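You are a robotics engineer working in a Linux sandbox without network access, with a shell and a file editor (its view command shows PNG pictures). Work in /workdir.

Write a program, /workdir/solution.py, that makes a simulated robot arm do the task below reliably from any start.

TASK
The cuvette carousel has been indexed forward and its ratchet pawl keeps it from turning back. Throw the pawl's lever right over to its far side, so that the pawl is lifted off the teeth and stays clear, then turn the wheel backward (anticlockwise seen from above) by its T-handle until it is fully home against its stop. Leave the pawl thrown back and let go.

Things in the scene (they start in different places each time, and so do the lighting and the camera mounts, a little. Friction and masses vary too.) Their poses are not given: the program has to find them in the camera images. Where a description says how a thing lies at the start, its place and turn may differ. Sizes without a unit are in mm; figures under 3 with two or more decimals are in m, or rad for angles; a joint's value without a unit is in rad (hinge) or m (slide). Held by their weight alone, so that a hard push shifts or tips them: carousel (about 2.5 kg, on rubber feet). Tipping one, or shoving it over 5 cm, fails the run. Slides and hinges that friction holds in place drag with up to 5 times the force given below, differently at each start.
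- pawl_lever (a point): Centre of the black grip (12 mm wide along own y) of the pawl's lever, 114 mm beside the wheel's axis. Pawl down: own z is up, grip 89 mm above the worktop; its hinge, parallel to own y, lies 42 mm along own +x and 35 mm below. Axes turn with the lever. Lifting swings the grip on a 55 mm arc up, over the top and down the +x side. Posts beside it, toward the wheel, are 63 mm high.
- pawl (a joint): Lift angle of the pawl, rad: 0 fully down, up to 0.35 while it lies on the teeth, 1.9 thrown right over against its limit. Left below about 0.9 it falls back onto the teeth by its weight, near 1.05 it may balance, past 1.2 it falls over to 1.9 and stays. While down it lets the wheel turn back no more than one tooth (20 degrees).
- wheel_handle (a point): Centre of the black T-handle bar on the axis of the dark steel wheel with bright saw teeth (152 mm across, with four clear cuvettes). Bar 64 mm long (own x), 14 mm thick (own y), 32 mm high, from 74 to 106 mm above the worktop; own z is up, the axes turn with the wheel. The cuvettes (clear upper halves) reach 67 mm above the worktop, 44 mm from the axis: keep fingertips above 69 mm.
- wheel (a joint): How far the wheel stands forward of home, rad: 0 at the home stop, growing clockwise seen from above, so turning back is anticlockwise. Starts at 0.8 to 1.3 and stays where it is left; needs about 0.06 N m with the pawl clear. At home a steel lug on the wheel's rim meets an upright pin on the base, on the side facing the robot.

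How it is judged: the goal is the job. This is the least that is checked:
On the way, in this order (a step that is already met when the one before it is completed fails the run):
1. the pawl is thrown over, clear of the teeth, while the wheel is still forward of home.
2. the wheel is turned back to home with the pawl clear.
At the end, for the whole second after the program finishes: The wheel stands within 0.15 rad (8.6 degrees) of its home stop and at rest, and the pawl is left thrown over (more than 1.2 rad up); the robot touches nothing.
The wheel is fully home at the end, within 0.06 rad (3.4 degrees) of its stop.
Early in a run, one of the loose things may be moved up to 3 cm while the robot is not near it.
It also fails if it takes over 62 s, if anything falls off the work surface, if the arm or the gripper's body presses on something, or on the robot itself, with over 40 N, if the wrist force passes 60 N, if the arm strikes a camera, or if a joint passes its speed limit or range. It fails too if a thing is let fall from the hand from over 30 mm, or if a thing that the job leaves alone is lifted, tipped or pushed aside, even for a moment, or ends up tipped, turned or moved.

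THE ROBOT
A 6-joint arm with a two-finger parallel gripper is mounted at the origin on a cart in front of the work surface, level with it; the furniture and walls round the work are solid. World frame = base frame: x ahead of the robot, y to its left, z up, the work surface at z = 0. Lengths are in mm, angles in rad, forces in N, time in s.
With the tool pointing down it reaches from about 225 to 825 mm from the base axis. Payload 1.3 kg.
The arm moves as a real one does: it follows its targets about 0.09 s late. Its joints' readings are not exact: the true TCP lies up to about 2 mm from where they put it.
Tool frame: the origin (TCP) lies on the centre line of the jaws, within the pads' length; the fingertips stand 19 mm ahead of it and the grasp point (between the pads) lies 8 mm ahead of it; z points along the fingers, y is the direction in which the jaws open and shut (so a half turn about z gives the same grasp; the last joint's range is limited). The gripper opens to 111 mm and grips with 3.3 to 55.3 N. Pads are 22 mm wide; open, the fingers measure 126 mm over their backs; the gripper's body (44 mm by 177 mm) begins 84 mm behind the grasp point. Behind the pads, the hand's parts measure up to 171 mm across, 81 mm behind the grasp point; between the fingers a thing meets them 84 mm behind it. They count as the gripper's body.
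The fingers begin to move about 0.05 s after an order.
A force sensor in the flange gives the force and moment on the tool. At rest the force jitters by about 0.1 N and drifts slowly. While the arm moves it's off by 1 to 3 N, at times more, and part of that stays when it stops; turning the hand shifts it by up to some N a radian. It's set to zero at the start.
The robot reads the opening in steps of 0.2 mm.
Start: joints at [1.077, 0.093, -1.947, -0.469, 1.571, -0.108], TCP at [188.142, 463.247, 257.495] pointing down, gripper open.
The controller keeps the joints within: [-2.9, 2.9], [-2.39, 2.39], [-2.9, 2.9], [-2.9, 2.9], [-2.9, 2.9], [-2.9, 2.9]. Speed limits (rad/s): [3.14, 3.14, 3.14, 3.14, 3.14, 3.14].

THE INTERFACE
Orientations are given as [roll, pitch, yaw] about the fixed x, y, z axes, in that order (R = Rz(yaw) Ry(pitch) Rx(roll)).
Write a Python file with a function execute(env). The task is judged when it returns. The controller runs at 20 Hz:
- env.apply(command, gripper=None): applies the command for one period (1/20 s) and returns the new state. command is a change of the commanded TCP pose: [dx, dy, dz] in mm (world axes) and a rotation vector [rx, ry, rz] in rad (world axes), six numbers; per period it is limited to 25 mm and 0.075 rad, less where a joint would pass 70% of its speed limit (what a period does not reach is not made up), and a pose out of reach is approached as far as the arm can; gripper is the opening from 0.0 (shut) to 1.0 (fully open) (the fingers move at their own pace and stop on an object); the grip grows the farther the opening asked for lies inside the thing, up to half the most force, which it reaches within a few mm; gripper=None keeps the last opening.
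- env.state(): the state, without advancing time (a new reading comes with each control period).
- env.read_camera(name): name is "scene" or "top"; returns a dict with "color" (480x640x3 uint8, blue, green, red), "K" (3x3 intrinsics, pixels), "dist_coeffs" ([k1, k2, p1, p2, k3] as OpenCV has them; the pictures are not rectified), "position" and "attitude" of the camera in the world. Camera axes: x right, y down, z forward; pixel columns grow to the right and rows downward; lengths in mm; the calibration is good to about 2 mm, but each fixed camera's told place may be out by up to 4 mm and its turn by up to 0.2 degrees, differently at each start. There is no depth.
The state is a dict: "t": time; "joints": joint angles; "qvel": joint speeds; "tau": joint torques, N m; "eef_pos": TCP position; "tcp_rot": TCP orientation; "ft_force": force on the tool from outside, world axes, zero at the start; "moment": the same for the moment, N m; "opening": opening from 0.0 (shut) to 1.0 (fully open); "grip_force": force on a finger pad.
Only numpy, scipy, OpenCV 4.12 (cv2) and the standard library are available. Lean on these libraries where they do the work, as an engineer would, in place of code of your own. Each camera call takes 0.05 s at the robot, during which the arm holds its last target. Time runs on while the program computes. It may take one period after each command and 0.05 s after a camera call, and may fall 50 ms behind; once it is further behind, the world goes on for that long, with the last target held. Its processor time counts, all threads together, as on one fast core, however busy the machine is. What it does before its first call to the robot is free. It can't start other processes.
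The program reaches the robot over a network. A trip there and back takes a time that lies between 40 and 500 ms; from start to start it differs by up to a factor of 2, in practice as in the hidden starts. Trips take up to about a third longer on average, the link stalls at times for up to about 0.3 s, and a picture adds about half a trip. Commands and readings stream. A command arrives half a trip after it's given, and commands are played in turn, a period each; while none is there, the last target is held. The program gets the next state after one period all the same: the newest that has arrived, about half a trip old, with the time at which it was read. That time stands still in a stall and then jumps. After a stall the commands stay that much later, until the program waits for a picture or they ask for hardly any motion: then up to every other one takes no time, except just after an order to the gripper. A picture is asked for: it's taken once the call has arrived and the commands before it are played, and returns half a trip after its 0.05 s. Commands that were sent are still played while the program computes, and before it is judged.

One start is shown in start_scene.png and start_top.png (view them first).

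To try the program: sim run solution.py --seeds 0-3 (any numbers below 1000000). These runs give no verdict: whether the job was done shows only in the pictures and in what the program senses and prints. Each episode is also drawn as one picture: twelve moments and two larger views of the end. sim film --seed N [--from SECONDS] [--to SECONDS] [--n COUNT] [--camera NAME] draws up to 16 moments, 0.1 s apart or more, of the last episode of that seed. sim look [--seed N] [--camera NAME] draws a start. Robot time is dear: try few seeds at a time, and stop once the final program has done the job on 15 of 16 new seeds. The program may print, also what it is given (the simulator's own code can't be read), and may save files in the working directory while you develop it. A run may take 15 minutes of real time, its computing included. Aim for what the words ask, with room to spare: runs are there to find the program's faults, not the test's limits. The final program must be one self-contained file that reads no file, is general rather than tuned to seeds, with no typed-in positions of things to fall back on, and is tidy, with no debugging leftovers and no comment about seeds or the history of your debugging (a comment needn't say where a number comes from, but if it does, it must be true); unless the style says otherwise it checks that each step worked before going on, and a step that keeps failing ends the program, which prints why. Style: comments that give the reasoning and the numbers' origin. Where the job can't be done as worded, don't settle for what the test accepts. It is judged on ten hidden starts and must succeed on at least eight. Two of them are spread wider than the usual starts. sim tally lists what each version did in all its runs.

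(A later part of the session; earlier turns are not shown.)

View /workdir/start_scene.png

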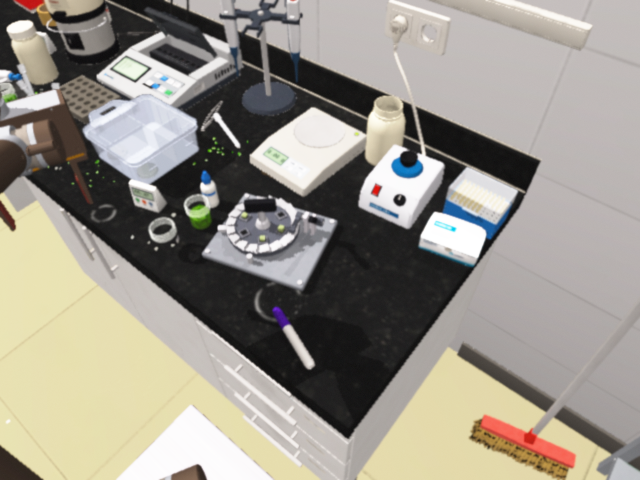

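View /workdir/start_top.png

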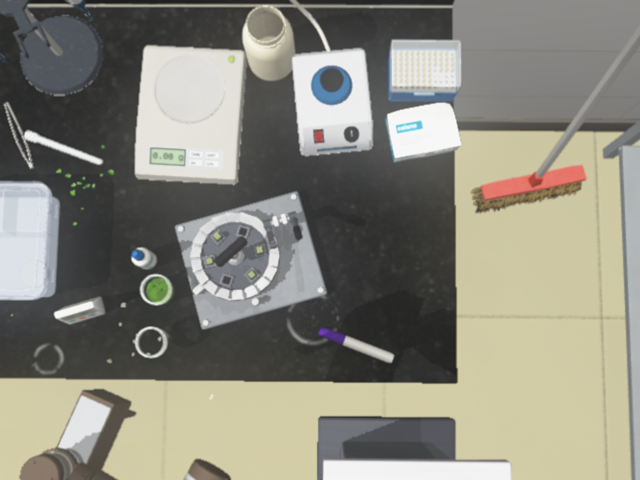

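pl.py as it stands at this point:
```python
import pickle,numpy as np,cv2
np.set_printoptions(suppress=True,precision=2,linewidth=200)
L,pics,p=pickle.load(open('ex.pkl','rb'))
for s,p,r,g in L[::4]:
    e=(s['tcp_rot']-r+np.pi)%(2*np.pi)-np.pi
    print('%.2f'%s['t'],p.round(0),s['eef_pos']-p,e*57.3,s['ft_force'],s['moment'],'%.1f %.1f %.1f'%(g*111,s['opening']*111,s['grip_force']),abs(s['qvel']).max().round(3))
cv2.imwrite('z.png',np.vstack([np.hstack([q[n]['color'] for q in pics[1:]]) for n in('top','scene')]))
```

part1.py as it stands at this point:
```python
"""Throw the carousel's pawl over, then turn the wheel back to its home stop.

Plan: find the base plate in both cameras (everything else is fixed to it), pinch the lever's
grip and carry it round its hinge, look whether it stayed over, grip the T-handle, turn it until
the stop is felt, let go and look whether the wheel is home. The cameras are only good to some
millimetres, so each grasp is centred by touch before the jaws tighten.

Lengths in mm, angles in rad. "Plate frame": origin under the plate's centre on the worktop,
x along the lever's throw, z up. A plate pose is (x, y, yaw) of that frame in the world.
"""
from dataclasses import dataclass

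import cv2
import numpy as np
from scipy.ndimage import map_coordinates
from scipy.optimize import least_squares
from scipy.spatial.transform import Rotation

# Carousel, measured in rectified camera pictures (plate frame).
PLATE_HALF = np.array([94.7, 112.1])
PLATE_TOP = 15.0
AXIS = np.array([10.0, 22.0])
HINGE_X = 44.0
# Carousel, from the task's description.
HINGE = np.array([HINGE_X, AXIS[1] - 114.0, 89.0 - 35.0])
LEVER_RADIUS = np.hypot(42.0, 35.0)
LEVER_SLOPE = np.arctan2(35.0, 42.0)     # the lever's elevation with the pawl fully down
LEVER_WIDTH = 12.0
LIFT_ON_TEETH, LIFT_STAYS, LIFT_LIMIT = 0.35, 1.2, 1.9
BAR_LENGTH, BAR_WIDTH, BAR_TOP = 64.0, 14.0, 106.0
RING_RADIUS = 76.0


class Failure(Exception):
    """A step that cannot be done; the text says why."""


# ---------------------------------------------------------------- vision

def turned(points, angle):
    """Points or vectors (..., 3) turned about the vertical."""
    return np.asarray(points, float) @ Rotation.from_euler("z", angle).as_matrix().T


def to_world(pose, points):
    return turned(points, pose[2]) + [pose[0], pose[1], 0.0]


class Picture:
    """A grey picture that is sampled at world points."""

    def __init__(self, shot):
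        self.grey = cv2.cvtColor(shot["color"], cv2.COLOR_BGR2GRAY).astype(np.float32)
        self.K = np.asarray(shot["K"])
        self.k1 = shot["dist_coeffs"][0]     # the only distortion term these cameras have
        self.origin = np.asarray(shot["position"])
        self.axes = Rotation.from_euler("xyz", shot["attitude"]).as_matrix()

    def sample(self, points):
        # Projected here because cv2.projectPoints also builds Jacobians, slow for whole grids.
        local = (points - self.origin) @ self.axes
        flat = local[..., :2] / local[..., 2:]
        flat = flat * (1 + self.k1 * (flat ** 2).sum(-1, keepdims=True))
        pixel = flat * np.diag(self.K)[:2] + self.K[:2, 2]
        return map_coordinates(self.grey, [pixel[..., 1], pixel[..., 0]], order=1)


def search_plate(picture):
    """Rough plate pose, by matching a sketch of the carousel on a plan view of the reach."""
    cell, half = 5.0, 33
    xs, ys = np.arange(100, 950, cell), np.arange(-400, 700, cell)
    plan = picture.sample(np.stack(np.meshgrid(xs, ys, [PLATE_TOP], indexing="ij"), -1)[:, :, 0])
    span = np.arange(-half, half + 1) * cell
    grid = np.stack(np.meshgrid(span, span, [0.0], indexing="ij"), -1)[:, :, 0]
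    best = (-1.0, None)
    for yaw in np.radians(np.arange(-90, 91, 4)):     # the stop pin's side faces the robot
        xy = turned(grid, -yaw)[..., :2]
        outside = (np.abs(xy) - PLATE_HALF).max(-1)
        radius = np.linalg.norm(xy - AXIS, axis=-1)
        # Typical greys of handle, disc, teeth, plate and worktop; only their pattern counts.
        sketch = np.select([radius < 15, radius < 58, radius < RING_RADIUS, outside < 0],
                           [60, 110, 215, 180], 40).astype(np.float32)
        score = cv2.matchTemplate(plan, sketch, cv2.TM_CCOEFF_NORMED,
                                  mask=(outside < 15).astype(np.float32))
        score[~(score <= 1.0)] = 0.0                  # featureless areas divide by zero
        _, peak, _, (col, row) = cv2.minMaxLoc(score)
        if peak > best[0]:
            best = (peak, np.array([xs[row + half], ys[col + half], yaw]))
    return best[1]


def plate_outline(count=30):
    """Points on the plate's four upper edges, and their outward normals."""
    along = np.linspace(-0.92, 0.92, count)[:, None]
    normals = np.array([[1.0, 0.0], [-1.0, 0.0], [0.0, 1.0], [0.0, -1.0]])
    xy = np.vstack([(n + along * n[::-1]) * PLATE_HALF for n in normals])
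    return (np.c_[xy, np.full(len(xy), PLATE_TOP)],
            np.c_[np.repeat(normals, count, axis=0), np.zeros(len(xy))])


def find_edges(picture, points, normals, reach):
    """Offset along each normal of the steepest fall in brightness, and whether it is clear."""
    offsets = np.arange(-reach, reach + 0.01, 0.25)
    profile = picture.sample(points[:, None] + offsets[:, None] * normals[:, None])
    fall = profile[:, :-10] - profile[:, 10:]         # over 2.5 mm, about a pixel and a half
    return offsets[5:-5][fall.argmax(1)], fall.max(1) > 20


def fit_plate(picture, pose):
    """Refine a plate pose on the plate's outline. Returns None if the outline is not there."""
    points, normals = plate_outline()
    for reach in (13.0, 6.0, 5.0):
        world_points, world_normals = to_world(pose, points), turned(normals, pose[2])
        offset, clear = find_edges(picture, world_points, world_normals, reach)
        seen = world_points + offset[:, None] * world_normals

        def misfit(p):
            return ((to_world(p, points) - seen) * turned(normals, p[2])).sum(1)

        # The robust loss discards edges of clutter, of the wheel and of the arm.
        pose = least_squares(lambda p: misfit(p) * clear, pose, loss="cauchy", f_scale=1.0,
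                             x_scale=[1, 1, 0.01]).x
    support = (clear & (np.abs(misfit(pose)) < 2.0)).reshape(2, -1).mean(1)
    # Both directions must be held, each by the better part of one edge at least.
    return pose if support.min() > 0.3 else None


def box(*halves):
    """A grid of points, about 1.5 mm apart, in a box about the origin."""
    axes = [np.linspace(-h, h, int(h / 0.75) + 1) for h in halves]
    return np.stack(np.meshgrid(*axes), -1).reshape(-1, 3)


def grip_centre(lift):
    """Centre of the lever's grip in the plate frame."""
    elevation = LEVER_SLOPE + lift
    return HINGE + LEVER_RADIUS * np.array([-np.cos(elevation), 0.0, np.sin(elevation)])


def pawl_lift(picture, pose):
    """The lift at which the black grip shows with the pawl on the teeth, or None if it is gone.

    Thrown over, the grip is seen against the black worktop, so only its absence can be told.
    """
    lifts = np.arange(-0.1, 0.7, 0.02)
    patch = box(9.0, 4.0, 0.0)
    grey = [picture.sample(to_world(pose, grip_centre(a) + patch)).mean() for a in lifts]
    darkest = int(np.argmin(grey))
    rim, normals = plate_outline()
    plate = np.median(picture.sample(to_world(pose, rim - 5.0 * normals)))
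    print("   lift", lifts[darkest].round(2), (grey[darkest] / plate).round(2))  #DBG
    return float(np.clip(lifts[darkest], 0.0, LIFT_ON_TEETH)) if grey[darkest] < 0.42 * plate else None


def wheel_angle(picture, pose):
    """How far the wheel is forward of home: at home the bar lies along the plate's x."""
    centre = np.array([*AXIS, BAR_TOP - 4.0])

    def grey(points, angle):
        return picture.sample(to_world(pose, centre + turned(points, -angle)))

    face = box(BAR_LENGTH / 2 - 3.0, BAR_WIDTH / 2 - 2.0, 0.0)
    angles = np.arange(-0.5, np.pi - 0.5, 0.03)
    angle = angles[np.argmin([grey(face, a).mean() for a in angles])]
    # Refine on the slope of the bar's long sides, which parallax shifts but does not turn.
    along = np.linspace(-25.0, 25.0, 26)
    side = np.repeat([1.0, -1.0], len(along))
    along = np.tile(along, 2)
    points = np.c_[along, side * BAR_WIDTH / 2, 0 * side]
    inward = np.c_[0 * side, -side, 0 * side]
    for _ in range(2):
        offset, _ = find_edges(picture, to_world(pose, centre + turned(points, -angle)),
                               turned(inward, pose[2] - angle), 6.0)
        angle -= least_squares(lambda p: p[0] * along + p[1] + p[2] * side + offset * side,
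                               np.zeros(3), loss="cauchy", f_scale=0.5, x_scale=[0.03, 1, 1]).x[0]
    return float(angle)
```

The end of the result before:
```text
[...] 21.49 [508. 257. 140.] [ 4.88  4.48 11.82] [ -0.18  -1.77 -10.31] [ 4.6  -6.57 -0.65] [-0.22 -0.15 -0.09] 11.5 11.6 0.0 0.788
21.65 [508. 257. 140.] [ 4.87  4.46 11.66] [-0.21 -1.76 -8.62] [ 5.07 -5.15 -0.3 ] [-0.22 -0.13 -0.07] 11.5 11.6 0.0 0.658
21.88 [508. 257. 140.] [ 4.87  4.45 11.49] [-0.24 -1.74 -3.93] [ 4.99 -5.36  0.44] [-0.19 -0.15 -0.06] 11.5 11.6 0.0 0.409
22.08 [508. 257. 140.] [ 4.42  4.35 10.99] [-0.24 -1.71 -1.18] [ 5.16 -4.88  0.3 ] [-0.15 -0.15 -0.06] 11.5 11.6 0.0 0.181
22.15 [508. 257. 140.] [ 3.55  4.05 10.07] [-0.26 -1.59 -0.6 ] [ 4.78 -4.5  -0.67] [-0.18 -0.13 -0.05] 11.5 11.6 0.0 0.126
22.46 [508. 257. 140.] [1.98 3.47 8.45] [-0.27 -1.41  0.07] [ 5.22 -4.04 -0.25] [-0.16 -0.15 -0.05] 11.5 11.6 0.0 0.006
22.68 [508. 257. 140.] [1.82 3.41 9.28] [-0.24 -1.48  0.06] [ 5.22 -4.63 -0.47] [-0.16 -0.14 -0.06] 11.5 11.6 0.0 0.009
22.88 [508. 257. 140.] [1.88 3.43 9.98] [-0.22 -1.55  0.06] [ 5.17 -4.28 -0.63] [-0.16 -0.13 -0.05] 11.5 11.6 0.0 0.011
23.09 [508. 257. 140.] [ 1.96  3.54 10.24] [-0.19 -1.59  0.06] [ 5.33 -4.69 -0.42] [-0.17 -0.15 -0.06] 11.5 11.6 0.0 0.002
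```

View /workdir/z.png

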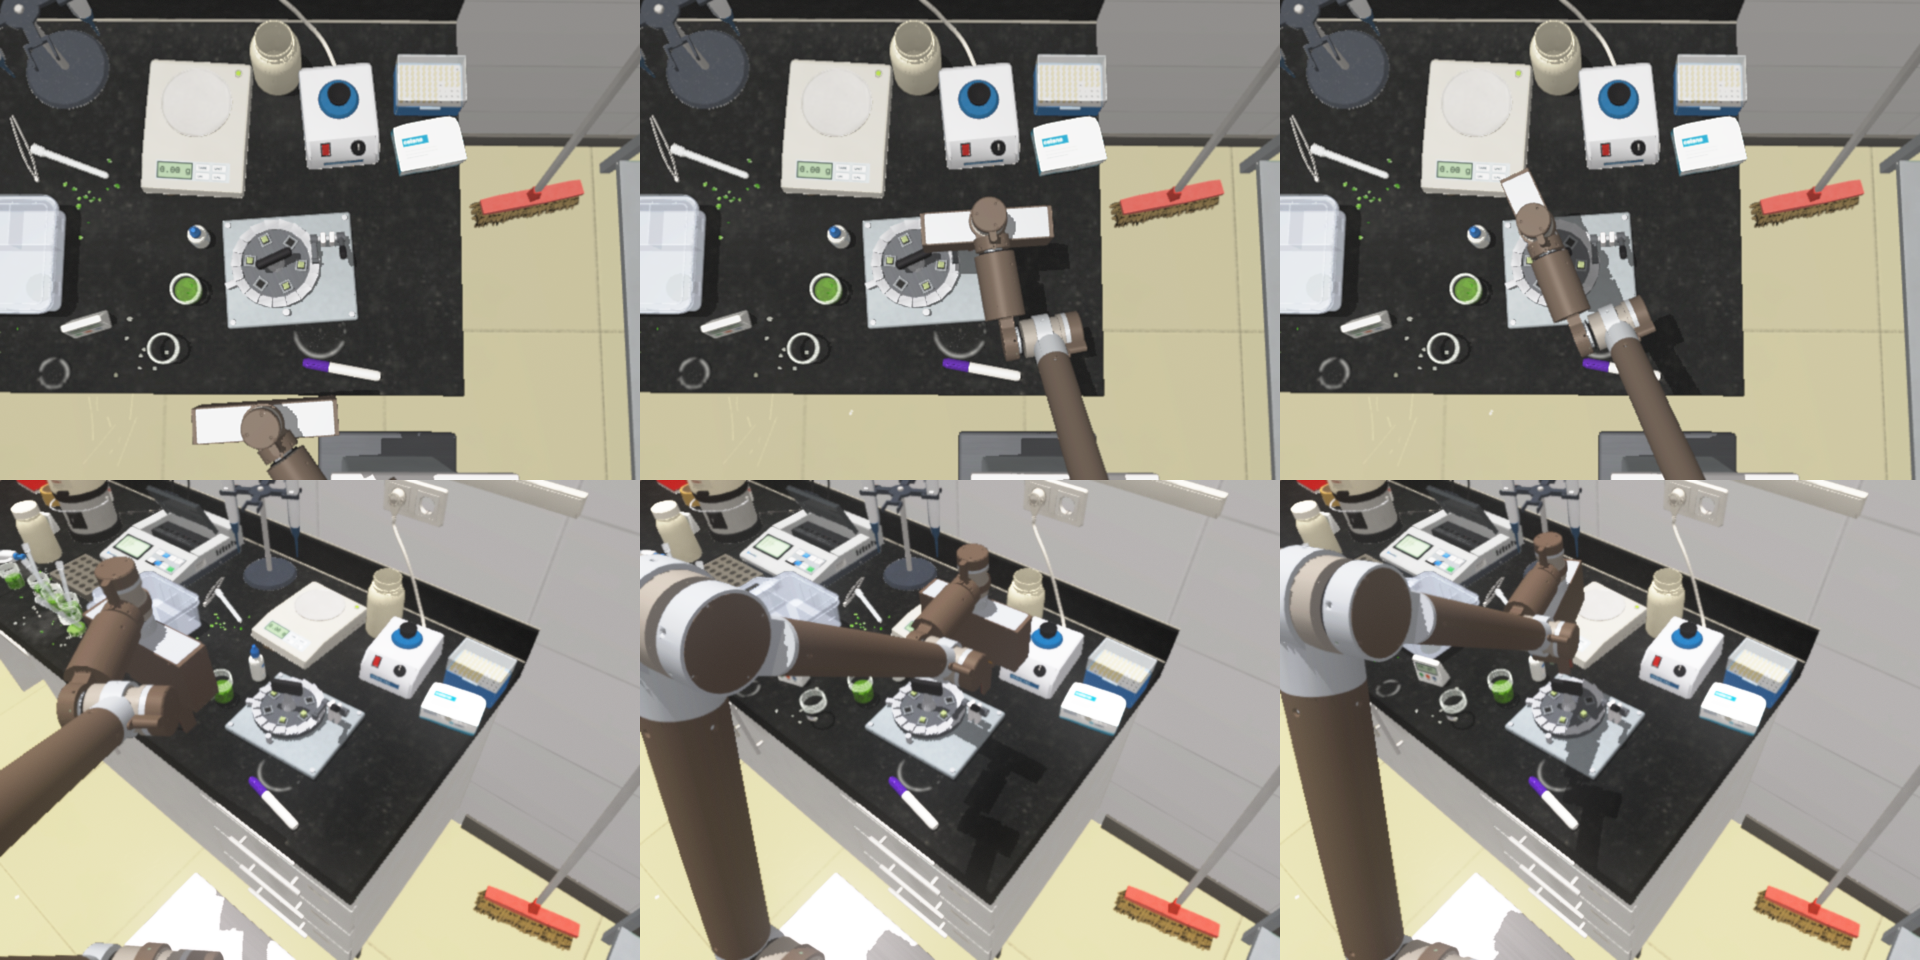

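```bash
cd /workdir; cat > part2.py <<'E'


@dataclass
class Carousel:
    pose: np.ndarray        # plate pose, both cameras together
    side_pose: np.ndarray   # plate pose as the scene camera alone has it
    lift: float             # None once the pawl is off the teeth
    wheel: float


def look(env):
    """Measure the carousel; the hand must be out of the cameras' way."""
    for _ in range(3):
        top, side = (Picture(env.read_camera(name)) for name in ("top", "scene"))
        top_pose = fit_plate(top, search_plate(top))
        side_pose = None if top_pose is None else fit_plate(side, top_pose)
        if side_pose is not None:
            # The cameras' mounting errors are independent and alike, so the mean is the better
            # place. Angles are taken within the top picture, where those errors cancel.
            pose = np.r_[(top_pose[:2] + side_pose[:2]) / 2, top_pose[2]]
            print("   look", env.state()["t"], pose.round(2), (side_pose - top_pose).round(2), round(wheel_angle(top, top_pose), 3))  #DBG
            return Carousel(pose, side_pose, pawl_lift(top, top_pose), wheel_angle(top, top_pose))
    raise Failure("the cameras do not agree on where the carousel is")


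def still_there(env, carousel):
    """Whether the plate is where it was seen; the scene camera sees it under the hovering hand."""
    pose = fit_plate(Picture(env.read_camera("scene")), carousel.side_pose)
    if pose is None:
        return False
    shift = pose - carousel.side_pose
    print("   shift", shift.round(3))  #DBG
    return np.linalg.norm(shift[:2]) < 3.0 and abs(shift[2]) < 0.03


# ---------------------------------------------------------------- arm

class Retry(Exception):
    """A step went wrong in a way that a new attempt may cure."""


def hand_down(yaw):
    return Rotation.from_euler("xyz", [np.pi, 0.0, yaw])


def eased(seconds):
    """Progress 0..1 at each period of a move that starts and ends at rest."""
    steps = max(int(np.ceil(seconds / PERIOD)), 4)
    return (1 - np.cos(np.pi * np.arange(1, steps + 1) / steps)) / 2


class Arm:
    """Keeps the commanded pose, since the controller only takes changes of it."""

    def __init__(self, env):
        self.env = env
        self.state = env.state()
        self.jaws = FULL_OPENING
        self.adopt_measured_pose()

    def adopt_measured_pose(self):
        self.position = np.array(self.state["eef_pos"], float)
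        self.rotation = Rotation.from_euler("xyz", self.state["tcp_rot"])
        self.yaw = self.state["tcp_rot"][2]

    @property
    def opening(self):
        return self.state["opening"] * FULL_OPENING

    def command(self, position, rotation):
        change = np.r_[position - self.position, (rotation * self.rotation.inv()).as_rotvec()]
        self.position, self.rotation = np.array(position), rotation
        self.state = self.env.apply(change, self.jaws / FULL_OPENING)
        LOG.append((dict(self.state), self.position.copy(), self.rotation.as_euler("xyz")[2], self.jaws, sys._getframe(1).f_code.co_name, sys._getframe(2).f_code.co_name))  #DBG

    def step(self, position, yaw):
        self.yaw = yaw
        self.command(position, hand_down(yaw))

    def wait(self, seconds):
        """Hold still for a span of the robot's own clock, so that a stall does not count."""
        left = seconds
        while left > 1e-3:
            before = self.state["t"]
            self.command(self.position, self.rotation)
            left -= min(self.state["t"] - before, 1.5 * PERIOD)

    def settle(self):
        """Wait until the commands under way have been played and the arm is at rest."""
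        self.wait(LAG)
        for _ in range(30):
            if np.abs(self.state["qvel"]).max() < 0.02:
                break
            self.wait(PERIOD)

    def mean_load(self):
        """Force and moment about the vertical, averaged over a moment at rest."""
        readings = []
        for _ in range(5):
            self.wait(PERIOD)
            readings.append(self.load)
        return np.mean(readings, axis=0)

    @property
    def load(self):
        return np.r_[self.state["ft_force"], self.state["moment"][2]]

    def move(self, position, yaw, speed=220.0, force_limit=None):
        """Straight move at a mean speed in mm/s, with the hand ending up vertical.

        Peak rates are 1.57 times the means, well inside the controller's limits, so no part of a
        command is lost.
        """
        start, start_yaw, start_force = self.position, self.yaw, self.load[:3]
        tilt = (self.rotation * hand_down(start_yaw).inv()).as_rotvec()
        way = np.asarray(position) - start
        for s in eased(max(np.linalg.norm(way) / speed, abs(yaw - start_yaw) / 0.7)):
            self.yaw = start_yaw + s * (yaw - start_yaw)
            self.command(start + s * way, Rotation.from_rotvec((1 - s) * tilt) * hand_down(self.yaw))
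            if force_limit and np.linalg.norm(self.load[:3] - start_force) > force_limit:
                raise Retry("the fingers ran into something")

    def set_jaws(self, opening):
        self.jaws = opening
        self.wait(LAG + 0.1)

    def grasp_yaw(self, yaw, turn, position):
        """Of the two equal grasps, the nearest that leaves the last joint room to turn on."""
        base = np.arctan2(position[1], position[0])
        # With the hand vertical, the last joint's angle is about the base's less the hand's yaw.
        options = [y for y in yaw + np.pi * np.arange(-1, 2)
                   if max(abs(base - y), abs(base - y - turn)) < 2.6]
        return min(options, key=lambda y: abs(y - self.yaw))


def stand_back(arm, carousel):
    """Wait on the robot's side of the plate and to its left, where neither camera is blocked."""
    arm.move([240.0, max(carousel.pose[1] + 100.0, 150.0), 190.0], carousel.pose[2])
    arm.settle()
    # At the start the arm rests some millimetres off its target; after a long move it does not.
    arm.adopt_measured_pose()


def let_go(arm, width):
    arm.set_jaws(width + 2 * JAW_CLEARANCE)
    arm.move([*arm.position[:2], HOVER], arm.yaw, speed=90.0)


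def grasp(arm, env, carousel, point, yaw, width, squeeze):
    """Grasp a bar from above, centred by touch. Returns the sensor's reading without load."""
    arm.jaws = width + 2 * JAW_CLEARANCE
    arm.move([*point[:2], HOVER], yaw)
    arm.settle()
    if not still_there(env, carousel):
        raise Retry("the carousel has moved")
    arm.move(point + [0.0, 0.0, GRASP_AHEAD], yaw, speed=40.0, force_limit=8.0)
    arm.settle()
    unloaded = arm.mean_load()

    # The jaws close evenly, so the opening at which one finger first touches tells how far off
    # centre the bar is. At 8 mm/s that finger overruns by about 1 mm before the news is acted on.
    across = turned([0.0, 1.0, 0.0], yaw)
    while True:
        arm.jaws = max(arm.jaws - 8.0 * PERIOD, 0.0)
        arm.step(arm.position, yaw)
        push = (arm.load - unloaded)[:3] @ across
        if abs(push) > 1.2 or arm.state["grip_force"] > 2.0:
            break
        if arm.opening < width - 4.0:
            raise Retry("the jaws closed on nothing")
    off_centre = np.sign(push) * max(arm.opening - width, 0.0) / 2
    print("   touch", round(arm.state["t"], 1), round(off_centre, 2), round(push, 2), round(arm.state["grip_force"], 2))  #DBG
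    arm.jaws = arm.opening
    arm.move(arm.position + off_centre * across, yaw, speed=10.0)
    arm.set_jaws(width - squeeze)
    arm.settle()
    print("   held", round(arm.opening, 2), round(arm.state["grip_force"], 2), (arm.load - unloaded).round(2))  #DBG
    if abs(arm.opening - width) > 3.0 or arm.state["grip_force"] < 2.0:
        raise Retry(f"the grasp is not sound (opening {arm.opening:.1f} mm)")
    return unloaded


# ---------------------------------------------------------------- the job

def throw_pawl(arm, env, carousel):
    """Carry the grip round its hinge, pinched so lightly that it swivels between the pads."""
    def grip(lift):
        return to_world(carousel.pose, grip_centre(lift))

    yaw = carousel.pose[2]
    unloaded = grasp(arm, env, carousel, grip(carousel.lift), yaw, LEVER_WIDTH, squeeze=1.0)
    offset = arm.position - grip(carousel.lift)
    # Stopping 0.04 rad (2 mm) short leaves the last bit to the lever's weight, not to the arm.
    sweep = LIFT_LIMIT - 0.04 - carousel.lift
    for s in eased(3.0):
        lift = carousel.lift + s * sweep
        arm.step(grip(lift) + offset, yaw)
        if np.linalg.norm((arm.load - unloaded)[:3]) > 15.0:
            raise Retry(f"the lever resisted at {lift:.2f} rad")
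    arm.settle()


def turn_wheel_home(arm, env, carousel):
    """Turn the handle anticlockwise until the stop is felt."""
    centre = to_world(carousel.pose, [*AXIS, BAR_GRASP_HEIGHT])
    start = arm.grasp_yaw(carousel.pose[2] - carousel.wheel, carousel.wheel + OVERTURN, centre)
    home = start + carousel.wheel
    unloaded = grasp(arm, env, carousel, centre, start, BAR_WIDTH, squeeze=6.0)
    for s in eased(3.0):
        arm.step(arm.position, start + s * (carousel.wheel - 0.15))
    for k in range(60):
        arm.step(arm.position, arm.yaw + 0.08 * PERIOD)
        if arm.load[3] - unloaded[3] < -0.5:
            break
    arm.settle()
    print("   home", home, arm.yaw, arm.state["tcp_rot"][2])


def run(env):
    arm = Arm(env)
    carousel = look(env)
    stand_back(arm, carousel)
    carousel = look(env)
    try:
        throw_pawl(arm, env, carousel)
    except Retry as e:
        print(e)
    let_go(arm, LEVER_WIDTH)
    stand_back(arm, carousel)
    carousel = look(env)
    if carousel.lift is None:
        try:
            turn_wheel_home(arm, env, carousel)
        except Retry as e:
            print(e)
        let_go(arm, BAR_WIDTH)
        stand_back(arm, carousel)
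        carousel = look(env)


def execute(env):
    try:
        run(env)
    except Failure as failure:
        print("Stopped:", failure)
    pickle.dump((LOG, {n: env.read_camera(n) for n in ("top", "scene")}), open("/workdir/logs/%d.pkl" % (LOG and env.read_camera("top")["position"][0] * 1000), "wb"))  #DBG
E
python3 - <<'E'
s=open('part1.py').read()
s=s.replace('''RING_RADIUS = 76.0
''','''RING_RADIUS = 76.0

# Robot, from its description.
PERIOD = 0.05
FULL_OPENING = 111.0
GRASP_AHEAD = 8.0           # grasp point ahead of the TCP; the fingertips are 11 further on

LAG = 0.35                  # from a command to its effect in the readings; measured about 0.3 s
HOVER = 150.0               # TCP height that puts the fingertips 25 above the handle
JAW_CLEARANCE = 9.0         # each side; the cameras' and the arm's errors together stay below it
BAR_GRASP_HEIGHT = 91.0     # fingertips at 80, well above the cuvettes (67)
OVERTURN = 0.15             # how far past the seen home the stop is sought
LOG = []  #DBG
''').replace('import cv2\n','import sys, pickle  #DBG\nimport cv2\n')
open('part1.py','w').write(s)
E
mkdir -p logs; cat part1.py part2.py > d.py; sim run d.py --seeds 0
cat > pl.py <<'E'
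import pickle,numpy as np,sys,glob,os
np.set_printoptions(suppress=True,precision=2,linewidth=200,floatmode='fixed')
f=sys.argv[4] if len(sys.argv)>4 else max(glob.glob('logs/*'),key=os.path.getmtime)
L,_=pickle.load(open(f,'rb'))
for s,p,y,g,a,b in L[::int(sys.argv[3])]:
  if float(sys.argv[1])<s['t']<float(sys.argv[2]):
    print('%.2f'%s['t'],a,b,p.round(0).astype(int),s['eef_pos']-p,'%.3f %.3f'%(y,s['tcp_rot'][2]),s['ft_force'],'%.2f | %.1f %.1f %.1f'%(s['moment'][2],g,s['opening']*111,s['grip_force']))
E
python3 pl.py 7 40 3
```

```text
seed 0: ran (18.08 s, 0.63 s of it while the program computed)
  peaks (forces smoothed over 0.04 s; joint_speed as a share of its limit): {'wrist_N': 16.94, 'joint_speed': 0.27}
  printed:
       look 0.775 [4.9716e+02 2.3438e+02 7.0000e-02] [-4.32 -0.12  0.  ] 1.201
       lift 0.24 0.22
       look 3.5917 [4.9717e+02 2.3436e+02 7.0000e-02] [-4.31 -0.11 -0.  ] 1.201
       lift 0.24 0.22
       shift [-1.037 -0.229 -0.002]
       touch 10.3 -0.0 -0.1 11.61
       held 11.75 27.65 [-0.65 -0.47  0.16 -0.  ]
    the lever resisted at 0.57 rad
       look 15.8583 [4.9722e+02 2.3431e+02 7.0000e-02] [-4.21 -0.22  0.  ] 1.2
       lift 0.24 0.22
seed 0 drawn, picture: /workdir/pics/film_14_0.png
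1 run
7.07 wait settle [516 143 106] [-0.78  0.76  4.44] 0.075 0.079 [ 4.66 -4.66 -0.23] -0.06 | 30.0 30.0 0.0
7.19 wait settle [516 143 106] [-0.83  0.76  1.42] 0.075 0.079 [ 5.15 -4.30  0.03] -0.05 | 30.0 30.0 0.0
7.35 wait settle [516 143 106] [-0.69  0.76  0.77] 0.075 0.079 [ 5.40 -4.19 -0.08] -0.07 | 30.0 30.0 0.0
7.52 wait mean_load [516 143 106] [-0.68  0.81  0.79] 0.075 0.079 [ 5.35 -4.70 -0.44] -0.06 | 30.0 30.0 0.0
7.66 wait mean_load [516 143 106] [-0.68  0.82  0.79] 0.075 0.079 [ 5.40 -4.29 -0.48] -0.06 | 30.0 30.0 0.0
7.81 step grasp [516 143 106] [-0.69  0.82  0.79] 0.075 0.079 [ 5.49 -4.60 -0.67] -0.07 | 29.2 30.0 0.0
7.97 step grasp [516 143 106] [-0.69  0.82  0.78] 0.075 0.079 [ 5.32 -4.53 -0.58] -0.06 | 28.0 29.8 0.0
8.12 step grasp [516 143 106] [-0.70  0.82  0.78] 0.075 0.079 [ 5.34 -4.32 -0.42] -0.05 | 26.8 28.7 0.0
8.27 step grasp [516 143 106] [-0.70  0.82  0.78] 0.075 0.079 [ 5.36 -4.18 -0.40] -0.06 | 25.6 27.7 0.0
8.41 step grasp [516 143 106] [-0.70  0.82  0.78] 0.075 0.079 [ 5.23 -4.62 -0.35] -0.06 | 24.4 26.6 0.0
8.56 step grasp [516 143 106] [-0.69  0.82  0.78] 0.075 0.079 [ 5.57 -4.34 -0.18] -0.07 | 23.2 25.3 0.0
8.72 step grasp [516 143 106] [-0.69  0.81  0.78] 0.075 0.079 [ 5.41 -4.59 -0.27] -0.07 | 22.0 24.0 0.0
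8.87 step grasp [516 143 106] [-1.16  0.74  0.42] 0.075 0.079 [ 5.04 -4.44 -0.51] -0.06 | 20.8 22.8 0.0
8.97 step grasp [516 143 106] [-1.15  0.74  0.41] 0.075 0.079 [ 5.18 -4.98 -0.36] -0.07 | 19.6 21.9 0.0
9.16 step grasp [516 143 106] [-1.12  0.74  0.45] 0.075 0.079 [ 5.17 -4.56 -0.34] -0.07 | 18.4 20.4 0.0
9.31 step grasp [516 143 106] [-1.11  0.75  0.46] 0.075 0.079 [ 5.04 -4.98 -0.20] -0.06 | 17.2 19.3 0.0
9.43 step grasp [516 143 106] [-1.12  0.74  0.45] 0.075 0.079 [ 5.16 -4.84 -0.28] -0.06 | 16.0 18.3 0.0
9.59 step grasp [516 143 106] [-1.11  0.75  0.47] 0.075 0.079 [ 5.08 -4.69 -0.31] -0.07 | 14.8 17.2 0.0
9.77 step grasp [516 143 106] [-1.12  0.74  0.45] 0.075 0.079 [ 4.62 -4.73 -0.15] -0.06 | 13.6 15.7 0.0
9.88 step grasp [516 143 106] [-1.11  0.75  0.46] 0.075 0.079 [ 5.05 -5.01 -0.50] -0.05 | 12.4 14.8 0.0
10.05 step grasp [516 143 106] [-1.13  0.74  0.44] 0.075 0.079 [ 4.84 -4.97 -0.38] -0.06 | 11.2 13.4 0.0
10.22 step grasp [516 143 106] [-1.13  0.74  0.44] 0.075 0.079 [ 4.89 -4.96 -0.24] -0.06 | 10.0 12.1 0.0
10.37 move grasp [516 143 106] [-1.13  0.70  0.44] 0.075 0.080 [ 4.70 -4.84 -0.02] -0.05 | 11.9 11.8 27.6
10.52 wait set_jaws [516 143 106] [-1.13  0.70  0.44] 0.075 0.080 [ 4.97 -4.74 -0.22] -0.05 | 11.0 11.8 27.6
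10.64 wait set_jaws [516 143 106] [-1.13  0.72  0.44] 0.075 0.080 [ 4.77 -5.01 -0.30] -0.05 | 11.0 11.9 1.9
10.82 wait set_jaws [516 143 106] [-1.13  0.70  0.44] 0.075 0.080 [ 4.91 -4.81 -0.21] -0.06 | 11.0 11.8 27.6
10.94 wait set_jaws [516 143 106] [-1.13  0.70  0.44] 0.075 0.080 [ 5.06 -5.00  0.00] -0.07 | 11.0 11.8 27.6
11.12 wait settle [516 143 106] [-1.13  0.70  0.44] 0.075 0.080 [ 4.74 -4.95 -0.11] -0.07 | 11.0 11.8 27.6
11.27 wait settle [516 143 106] [-1.13  0.70  0.44] 0.075 0.080 [ 4.97 -4.79 -0.12] -0.06 | 11.0 11.8 27.6
11.42 step throw_pawl [516 143 106] [-1.32  0.69  0.29] 0.075 0.080 [ 4.83 -5.20 -0.03] -0.05 | 11.0 11.8 27.6
11.56 step throw_pawl [517 144 107] [-2.35  0.61 -0.44] 0.075 0.080 [ 4.87 -5.05  0.10] -0.05 | 11.0 11.8 27.6
11.69 step throw_pawl [519 144 108] [-4.28  0.47 -1.73] 0.075 0.080 [ 4.65 -4.81  0.03] -0.06 | 11.0 11.8 27.6
11.87 step throw_pawl [522 144 110] [-7.15  0.25 -3.43] 0.075 0.079 [ 5.63 -4.81 -0.17] -0.05 | 11.0 11.8 27.6
12.02 step throw_pawl [525 144 112] [-10.37   0.03  -5.06] 0.075 0.079 [ 1.43 -5.72  1.19] -0.05 | 11.0 11.8 27.6
12.16 step throw_pawl [530 145 114] [-14.43  -0.12  -6.66] 0.075 0.080 [-5.02 -7.35  4.93] -0.07 | 11.0 11.8 27.7
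12.31 wait set_jaws [532 145 114] [-14.81  -0.11  -6.69] 0.075 0.083 [-9.87 -8.57  8.21] -0.06 | 30.0 11.8 27.7
12.46 wait set_jaws [532 145 114] [-9.32  0.30 -4.57] 0.075 0.082 [-6.76 -7.59  5.40] -0.05 | 30.0 11.8 27.6
12.62 wait set_jaws [532 145 114] [-1.72  2.97  0.27] 0.075 0.080 [ 4.47 -4.52 -0.50] -0.06 | 30.0 27.5 0.0
12.76 move let_go [532 145 119] [-1.34  1.63 -5.09] 0.075 0.080 [ 4.99 -4.40 -0.30] -0.05 | 30.0 29.8 0.0
12.91 move let_go [532 145 139] [ -0.85   1.12 -24.26] 0.075 0.079 [ 5.02 -4.65 -0.39] -0.07 | 30.0 30.0 0.0
13.05 move let_go [532 145 150] [ -2.84   0.38 -34.25] 0.075 0.079 [ 4.87 -4.98 -2.03] -0.07 | 30.0 30.0 0.0
13.22 move stand_back [525 149 151] [  5.51  -3.44 -12.93] 0.075 0.079 [ 4.87 -4.93 -0.05] -0.06 | 30.0 30.0 0.0
13.36 move stand_back [507 161 153] [ 23.72 -15.37  -5.80] 0.075 0.079 [ 4.89 -4.53 -0.33] -0.04 | 30.0 30.0 0.0
13.51 move stand_back [478 179 157] [ 48.64 -34.91  -4.31] 0.075 0.071 [ 6.36 -7.28  0.07] -0.05 | 30.0 30.0 0.0
13.67 move stand_back [442 203 162] [ 62.10 -42.42  -7.29] 0.075 0.074 [ 6.00 -5.05 -0.40] -0.07 | 30.0 30.0 0.0
13.80 move stand_back [400 230 168] [ 77.15 -51.39  -9.03] 0.075 0.075 [ 4.95 -6.36  0.36] -0.06 | 30.0 30.0 0.0
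13.97 move stand_back [357 258 174] [ 78.68 -51.59  -8.83] 0.075 0.076 [ 4.30 -4.90  0.82] -0.06 | 30.0 30.0 0.0
14.12 move stand_back [317 284 179] [ 78.19 -49.73  -7.55] 0.075 0.076 [ 5.64 -4.97  0.12] -0.07 | 30.0 30.0 0.0
14.26 move stand_back [283 307 184] [ 72.27 -45.33  -6.59] 0.075 0.077 [ 5.03 -5.24 -1.33] -0.05 | 30.0 30.0 0.0
14.40 move stand_back [257 323 188] [ 58.56 -35.20  -4.77] 0.075 0.080 [ 5.87 -6.02 -0.67] -0.07 | 30.0 30.0 0.0
14.57 move stand_back [243 333 190] [ 34.26 -19.36  -1.58] 0.075 0.085 [ 5.40 -5.42  0.04] -0.05 | 30.0 30.0 0.0
14.71 wait settle [240 334 190] [12.84 -5.42  1.20] 0.075 0.087 [ 4.04 -4.40 -0.23] -0.05 | 30.0 30.0 0.0
14.87 wait settle [240 334 190] [-0.14  2.14  2.46] 0.075 0.085 [ 4.56 -4.76 -0.88] -0.04 | 30.0 30.0 0.0
15.00 wait settle [240 334 190] [-1.57  2.04  1.75] 0.075 0.082 [ 4.91 -4.83 -0.79] -0.06 | 30.0 30.0 0.0
```

```bash
cd /workdir; cat > part2.py <<'E'


@dataclass
class Carousel:
    pose: np.ndarray        # plate pose, both cameras together
    side_pose: np.ndarray   # plate pose as the scene camera alone has it
    pawl_over: bool
    wheel: float


def look(env):
    """Measure the carousel; the hand must be out of the cameras' way."""
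    for _ in range(3):
        top, side = (Picture(env.read_camera(name)) for name in ("top", "scene"))
        top_pose = fit_plate(top, search_plate(top))
        side_pose = None if top_pose is None else fit_plate(side, top_pose)
        if side_pose is not None:
            # The cameras' mounting errors are independent and alike, so the mean is the better
            # place. Angles are taken within the top picture, where those errors cancel.
            pose = np.r_[(top_pose[:2] + side_pose[:2]) / 2, top_pose[2]]
            print("   look %.1f" % env.state()["t"], pose.round(2).tolist(), (side_pose - top_pose).round(2), round(wheel_angle(top, top_pose), 3))  #DBG
            return Carousel(pose, side_pose, pawl_is_over(top, top_pose), wheel_angle(top, top_pose))
    raise Failure("the carousel cannot be found in both cameras")


def confirm_in_place(env, carousel):
    """Last look before touching; the scene camera sees the plate under the hovering hand."""
    pose = fit_plate(Picture(env.read_camera("scene")), carousel.side_pose)
    print("   shift", None if pose is None else (pose - carousel.side_pose).round(3))  #DBG
    if pose is None or np.any(np.abs(pose - carousel.side_pose) > [4.0, 4.0, 0.04]):
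        raise Retry("the carousel is no longer where it was seen")


# ---------------------------------------------------------------- arm

def hand_down(yaw):
    return Rotation.from_euler("xyz", [np.pi, 0.0, yaw])


def eased(seconds):
    """Progress 0..1 at each period of a move that starts and ends at rest."""
    steps = max(int(np.ceil(seconds / PERIOD)), 4)
    return (1 - np.cos(np.pi * np.arange(1, steps + 1) / steps)) / 2


class Arm:
    """Keeps the commanded pose, since the controller only takes changes of it.

    The hand's orientation is a yaw about the vertical followed by a lean (a rotation vector).
    """

    def __init__(self, env):
        self.env = env
        self.state = env.state()
        self.jaws = FULL_OPENING
        self.adopt_measured_pose()
        self.free_readings = [(self.yaw, np.zeros(4))]     # the sensor is zeroed at the start

    def adopt_measured_pose(self):
        self.position = np.array(self.state["eef_pos"], float)
        self.yaw = self.state["tcp_rot"][2]
        self.rotation = Rotation.from_euler("xyz", self.state["tcp_rot"])

    @property
    def opening(self):
        return self.state["opening"] * FULL_OPENING

    @property
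    def load(self):
        """Force on the tool, and the moment about the vertical."""
        return np.r_[self.state["ft_force"], self.state["moment"][2]]

    def command(self, position, rotation):
        change = np.r_[position - self.position, (rotation * self.rotation.inv()).as_rotvec()]
        self.position, self.rotation = np.array(position), rotation
        self.state = self.env.apply(change, self.jaws / FULL_OPENING)
        LOG.append((dict(self.state), self.position.copy(), self.yaw, self.jaws, sys._getframe(1).f_code.co_name, sys._getframe(2).f_code.co_name))  #DBG

    def step(self, position, yaw, lean=UPRIGHT):
        self.yaw = yaw
        self.command(position, Rotation.from_rotvec(lean) * hand_down(yaw))

    def wait(self, seconds):
        """Hold still for a span of the robot's own clock, so that a stall does not count."""
        while seconds > 1e-3:
            before = self.state["t"]
            self.command(self.position, self.rotation)
            seconds -= min(self.state["t"] - before, 1.5 * PERIOD)

    def settle(self):
        """Wait until the commands under way have been played and the arm is at rest."""
        self.wait(LAG)
        for _ in range(20):
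            if np.abs(self.state["qvel"]).max() < 0.02:
                break
            self.wait(PERIOD)

    def move(self, position, yaw, lean=UPRIGHT, speed=220.0, force_limit=None):
        """Straight move at a mean speed in mm/s, given up if the force changes by force_limit.

        Peak rates are 1.57 times the means (350 mm/s, 1.3 rad/s), which is inside the
        controller's limits, so no part of a command is lost.
        """
        start, start_yaw, start_force = self.position, self.yaw, self.load[:3]
        start_lean = (self.rotation * hand_down(start_yaw).inv()).as_rotvec()
        way, turn, tilt = np.asarray(position) - start, yaw - start_yaw, lean - start_lean
        for s in eased(max(np.linalg.norm(way) / speed, np.linalg.norm([turn, *tilt]) / 0.8)):
            self.step(start + s * way, start_yaw + s * turn, start_lean + s * tilt)
            if force_limit and np.linalg.norm(self.load[:3] - start_force) > force_limit:
                raise Retry("the fingers met a resistance")

    def rise(self, height):
        """Straight up to a TCP height, keeping the orientation."""
        start = self.position
        way = np.array([0.0, 0.0, max(height - start[2], 0.0)])
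        for s in eased(way[2] / 90.0):
            self.command(start + s * way, self.rotation)

    def note_free_reading(self):
        """Record what the sensor reads at rest with the upright hand touching nothing."""
        loads = []
        for _ in range(5):
            self.wait(PERIOD)
            loads.append(self.load)
        self.free_readings.append((self.yaw, np.mean(loads, axis=0)))

    def contact_load(self):
        """The load less the sensor's offset, counted from the latest free reading.

        The offset has a part that is fixed to the hand (some 6 N) and so turns with its yaw.
        That part is fitted to the free readings, with horizontal vectors as complex numbers.
        """
        yaws, loads = (np.array(column) for column in zip(*self.free_readings))
        basis = np.c_[np.exp(1j * yaws), np.ones(len(yaws))]
        turning = np.linalg.lstsq(basis, loads[:, 0] + 1j * loads[:, 1], rcond=None)[0][0]
        shift = turning * (np.exp(1j * self.state["tcp_rot"][2]) - basis[-1, 0])
        return self.load - loads[-1] - [shift.real, shift.imag, 0.0, 0.0]

    def usable_yaw(self, yaw, turn, position):
        """Of the yaws a half turn apart, the nearest that leaves the last joint room to turn on."""
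        base = np.arctan2(position[1], position[0])
        # With the hand vertical, the last joint's angle is about the base's less the hand's yaw.
        options = [y for y in yaw + np.pi * np.arange(-1, 2)
                   if max(abs(base - y), abs(base - y - turn)) < 2.6]
        return min(options, key=lambda y: abs(y - self.yaw))


def stand_back(arm, carousel):
    """Wait on the robot's side of the plate and to its left, where neither camera is blocked."""
    arm.rise(HOVER)
    arm.move([240.0, max(carousel.pose[1] + 100.0, 150.0), 190.0], carousel.pose[2])
    arm.settle()
    arm.note_free_reading()
    # At the start the arm rests some millimetres off its target; after a long move it does not.
    arm.adopt_measured_pose()


# ---------------------------------------------------------------- the job

def throw_pawl(arm, env, carousel):
    """Sweep the lever over with the inside of the rear finger.

    A pinched grip would not swivel (the jaws reach 27 N within a millimetre), and a vertical pad
    could wedge the lever, whose hinge lies only 35 degrees below a level push. Leaning the hand
    25 degrees makes the pad a ramp, which cannot wedge below a friction of tan 60 = 1.7.
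    """
    angle, gap = np.radians(25.0), 60.0      # the gap keeps the front finger clear of the lever
    along_fingers = np.array([np.sin(angle), 0.0, -np.cos(angle)])
    pad_normal = np.array([np.cos(angle), 0.0, np.sin(angle)])

    def tcp(ahead_of_hinge):
        # The fingertip runs 31 above the hinge: 4 below the grip's centre, 22 above the posts.
        tip = HINGE + [ahead_of_hinge, 0.0, 31.0]
        return to_world(carousel.pose, tip - TIP_AHEAD * along_fingers + gap / 2 * pad_normal)

    # The grip's end lies at most 55 behind the hinge. A fingertip 26 ahead of it has taken the
    # lever to 1.65 rad, well past the 1.2 where it falls over, and cannot press it on its limit.
    start, end = tcp(-55.0 - CLEARANCE), tcp(26.0)
    yaw = arm.usable_yaw(carousel.pose[2] + np.pi / 2, 0.0, start)
    lean = turned([0.0, -angle, 0.0], carousel.pose[2])
    arm.jaws = gap
    arm.move([*start[:2], HOVER], yaw, lean)
    arm.settle()
    confirm_in_place(env, carousel)
    arm.move(start, yaw, lean, speed=50.0, force_limit=8.0)
    arm.settle()
    print("   err", (arm.state["eef_pos"] - start).round(1), arm.state["joints"].round(2))  #DBG
    arm.move(end, yaw, lean, speed=30.0, force_limit=8.0)
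    arm.settle()


def grasp_handle(arm, env, carousel):
    """Grip the bar from above, centred by touch."""
    centre = to_world(carousel.pose, [*AXIS, GRASP_TIP_HEIGHT + TIP_AHEAD])
    yaw = arm.usable_yaw(carousel.pose[2] - carousel.wheel, carousel.wheel + STOP_WINDOW, centre)
    arm.jaws = BAR_WIDTH + 2 * CLEARANCE
    arm.move([*centre[:2], HOVER], yaw)
    arm.settle()
    confirm_in_place(env, carousel)
    arm.move(centre, yaw, speed=45.0, force_limit=8.0)
    arm.settle()
    arm.note_free_reading()

    # The jaws close evenly, so the opening at which one finger first touches tells how far off
    # centre the bar is. At 8 mm/s that finger overruns by about 1 mm before the news is acted on.
    across = turned([0.0, 1.0, 0.0], yaw)
    push = 0.0
    while abs(push) < 1.5 and arm.state["grip_force"] < 2.0:
        if arm.opening < BAR_WIDTH - 4.0:
            raise Retry("the jaws closed on nothing")
        arm.jaws = max(arm.jaws - 8.0 * PERIOD, 0.0)
        arm.wait(PERIOD)
        push = arm.contact_load()[:3] @ across
    off_centre = np.sign(push) * max(arm.opening - BAR_WIDTH, 0.0) / 2
    print("   touch", round(arm.state["t"], 1), round(off_centre, 2), round(push, 2), round(arm.state["grip_force"], 2))  #DBG
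    arm.jaws = arm.opening
    arm.move(arm.position + off_centre * across, yaw, speed=10.0)
    arm.jaws = BAR_WIDTH - 6.0
    arm.wait(2 * LAG)
    print("   held", round(arm.opening, 2), round(arm.state["grip_force"], 2), arm.contact_load().round(2))  #DBG
    if abs(arm.opening - BAR_WIDTH) > 3.0 or arm.state["grip_force"] < 10.0:
        raise Retry(f"the handle is not held (opening {arm.opening:.1f} mm)")


def turn_to_stop(arm, wheel):
    """Turn the held handle anticlockwise until the stop is felt."""
    start, home = arm.yaw, arm.yaw + wheel
    drags = []

    def turn_to(yaw):
        """One period's turn, giving way sideways; returns the moment resisting it."""
        load = arm.contact_load()
        force = np.linalg.norm(load[:2])
        if force > 20.0:
            raise Retry("the handle pushes the hand aside")
        # A hand that is off the wheel's axis would drag the carousel round. It yields at
        # 0.4 mm/s per newton, beyond the 2 N that the sensor is off in motion.
        give = 0.4 * PERIOD * max(force - 2.0, 0.0) * load[:2] / max(force, 2.0)
        arm.step(arm.position + [*give, 0.0], yaw)
        return -load[3]

    sweep = max(wheel - STOP_WINDOW, 0.0)
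    for s in eased(sweep / 0.3):
        drags.append(turn_to(start + s * sweep))
        if drags[-1] > 0.7:
            raise Retry("the wheel is blocked short of home")
    drag = np.median(drags)
    while turn_to(arm.yaw + 0.08 * PERIOD) < drag + 0.25:
        if arm.yaw > home + STOP_WINDOW:
            raise Retry("no stop was felt")
    arm.wait(LAG)
    print("   home", round(arm.yaw - home, 3), round(arm.state["tcp_rot"][2] - home, 3), "drag", round(drag, 2), arm.contact_load().round(2))  #DBG


def turn_wheel_home(arm, env, carousel):
    try:
        grasp_handle(arm, env, carousel)
        turn_to_stop(arm, carousel.wheel)
    finally:
        arm.jaws = BAR_WIDTH + 2 * CLEARANCE
        arm.wait(2 * LAG)


def run(env):
    arm = Arm(env)
    stand_back(arm, look(env))
    carousel = look(env)
    for step in (throw_pawl, turn_wheel_home):
        try:
            step(arm, env, carousel)
        except Retry as e:
            print(e)
        stand_back(arm, carousel)
        carousel = look(env)
        if not carousel.pawl_over: break


def execute(env):
    try:
        run(env)
    except Failure as failure:
        print("Stopped:", failure)
    pickle.dump((LOG, {n: env.read_camera(n) for n in ("top", "scene")}), open("/workdir/logs/%d.pkl" % (env.read_camera("top")["position"][0] * 1000), "wb"))  #DBG
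E
python3 - <<'E'
s=open('part1.py').read()
a=s.index('def pawl_lift');b=s.index('def wheel_angle')
s=s[:a]+'''def pawl_is_over(picture, pose):
    """Whether the black grip is gone from all the arc along which the pawl could fall back.

    Thrown over, the grip is seen against the black worktop, so only its absence can be told.
    """
    patch = box(7.0, 4.0, 0.0)
    grey = [picture.sample(to_world(pose, grip_centre(lift) + patch)).mean()
            for lift in np.arange(0.0, LIFT_STAYS, 0.03)]
    rim, normals = plate_outline()
    plate = np.median(picture.sample(to_world(pose, rim - 5.0 * normals)))
    print("   lift", np.argmin(grey) * .03, (min(grey) / plate).round(2))  #DBG
    return min(grey) > 0.42 * plate


'''+s[b:]
s=s.replace('''LEVER_WIDTH = 12.0
LIFT_ON_TEETH, LIFT_STAYS, LIFT_LIMIT = 0.35, 1.2, 1.9
''','LIFT_STAYS = 1.2\n')
a=s.index('GRASP_AHEAD');b=s.index('LOG = []')
s=s[:a]+'''TIP_AHEAD = 19.0            # fingertips ahead of the TCP

LAG = 0.35                  # from a command to its effect in the readings; measured about 0.3 s
HOVER = 160.0               # TCP height that keeps the fingertips 20 above the handle, even leaning
CLEARANCE = 9.0             # room left for the cameras' and the arm's errors together
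GRASP_TIP_HEIGHT = 80.0     # pads fully on the bar (74 to 106), well above the cuvettes (67)
STOP_WINDOW = 0.15          # the stop is sought this far to either side of where it is expected
UPRIGHT = np.zeros(3)
'''+s[b:]
s=s.replace('''says why."""
''','''says why."""


class Retry(Exception):
    """A step went wrong in a way that a new attempt may cure."""
''')
open('part1.py','w').write(s)
E
cat part1.py part2.py > d.py; sim run d.py --seeds 0;python3 pl.py 7 40 3 | grep -v stand_back
```

```text
seed 0: ran (12.87 s, 0.68 s of it while the program computed)
  peaks (forces smoothed over 0.04 s; joint_speed as a share of its limit): {'wrist_N': 1.81, 'joint_speed': 0.31}
  printed:
       look 0.8 [497.16, 234.38, 0.07] [-4.32 -0.12  0.  ] 1.201
       lift 0.24 0.22
       look 4.0 [497.21, 234.32, 0.07] [-4.23 -0.2   0.  ] 1.203
       lift 0.24 0.22
       shift None
    the carousel is no longer where it was seen
       look 10.6 [497.2, 234.3, 0.07] [-4.25 -0.21  0.  ] 1.202
       lift 0.24 0.22
seed 0 drawn, picture: /workdir/pics/film_15_0.png
1 run
7.11 step move [503 143 160] [ 0.46 -1.01 -0.10] -1.494 -1.497 [ -0.21 -12.53   0.04] -0.29 | 60.0 60.0 0.0
7.23 step move [497 147 161] [ 6.21 -5.18 -0.75] -1.460 -1.497 [  0.21 -12.66   0.17] -0.30 | 60.0 60.0 0.0
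7.38 step move [485 156 162] [ 18.21 -13.02  -2.14] -1.386 -1.491 [  0.61 -13.47   0.22] -0.31 | 60.0 60.0 0.0
7.53 step move [466 169 164] [ 31.75 -21.15  -4.43] -1.277 -1.455 [  1.58 -12.70   0.30] -0.30 | 60.0 60.0 0.0
7.71 step move [443 186 167] [ 39.39 -26.97  -4.84] -1.138 -1.372 [  1.30 -12.19   0.11] -0.29 | 60.0 60.0 0.0
7.83 step move [416 206 170] [ 50.63 -34.99  -5.84] -0.976 -1.283 [  2.23 -11.98   0.89] -0.26 | 60.0 60.0 0.0
8.01 step move [387 227 173] [ 52.27 -35.92  -5.73] -0.801 -1.121 [  2.53 -12.52   0.42] -0.24 | 60.0 60.0 0.0
8.15 step move [357 249 177] [ 56.40 -38.75  -5.98] -0.621 -0.965 [  2.66 -12.00   0.66] -0.22 | 60.0 60.0 0.0
8.30 step move [327 271 180] [ 55.85 -38.73  -6.05] -0.445 -0.784 [  5.21 -10.54   0.90] -0.18 | 60.0 60.0 0.0
8.46 step move [300 291 183] [ 48.11 -37.18  -8.68] -0.284 -0.588 [ 4.21 -9.17  0.58] -0.16 | 60.0 60.0 0.0
8.60 step move [277 308 186] [ 43.94 -34.45  -8.25] -0.145 -0.420 [ 5.66 -8.94 -0.18] -0.12 | 60.0 60.0 0.0
8.76 step move [258 321 188] [ 34.11 -27.42  -7.22] -0.036 -0.251 [ 6.98 -6.52  0.14] -0.11 | 60.0 60.0 0.0
8.91 step move [246 330 189] [ 22.76 -19.14  -6.13] 0.038 -0.112 [ 5.27 -6.81  0.23] -0.09 | 60.0 60.0 0.0
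9.06 step move [240 334 190] [ 10.83 -10.73  -4.90] 0.072 -0.008 [ 4.41 -5.70 -0.12] -0.07 | 60.0 60.0 0.0
9.21 wait settle [240 334 190] [ 0.83 -2.96 -3.05] 0.074 0.056 [ 4.32 -5.49 -0.95] -0.05 | 60.0 60.0 0.0
9.35 wait settle [240 334 190] [-1.57  0.00 -1.26] 0.074 0.077 [ 5.52 -4.66 -0.64] -0.06 | 60.0 60.0 0.0
9.45 wait settle [240 334 190] [-1.35  0.21 -0.77] 0.074 0.079 [ 5.12 -4.70 -0.77] -0.07 | 60.0 60.0 0.0
9.65 wait note_free_reading [240 334 190] [-1.22  0.55 -0.29] 0.074 0.079 [ 5.06 -5.27 -0.55] -0.06 | 60.0 60.0 0.0
9.81 wait note_free_reading [240 334 190] [-0.97  0.52 -0.14] 0.074 0.078 [ 5.02 -5.31 -0.57] -0.06 | 60.0 60.0 0.0
```

```bash
cd /workdir; sim film --seed 0 --from 6.5 --to 6.8 --n 1 --camera scene
```

View /workdir/pics/film_15_0.png

```text
picture: /workdir/pics/part_0_0.png
```

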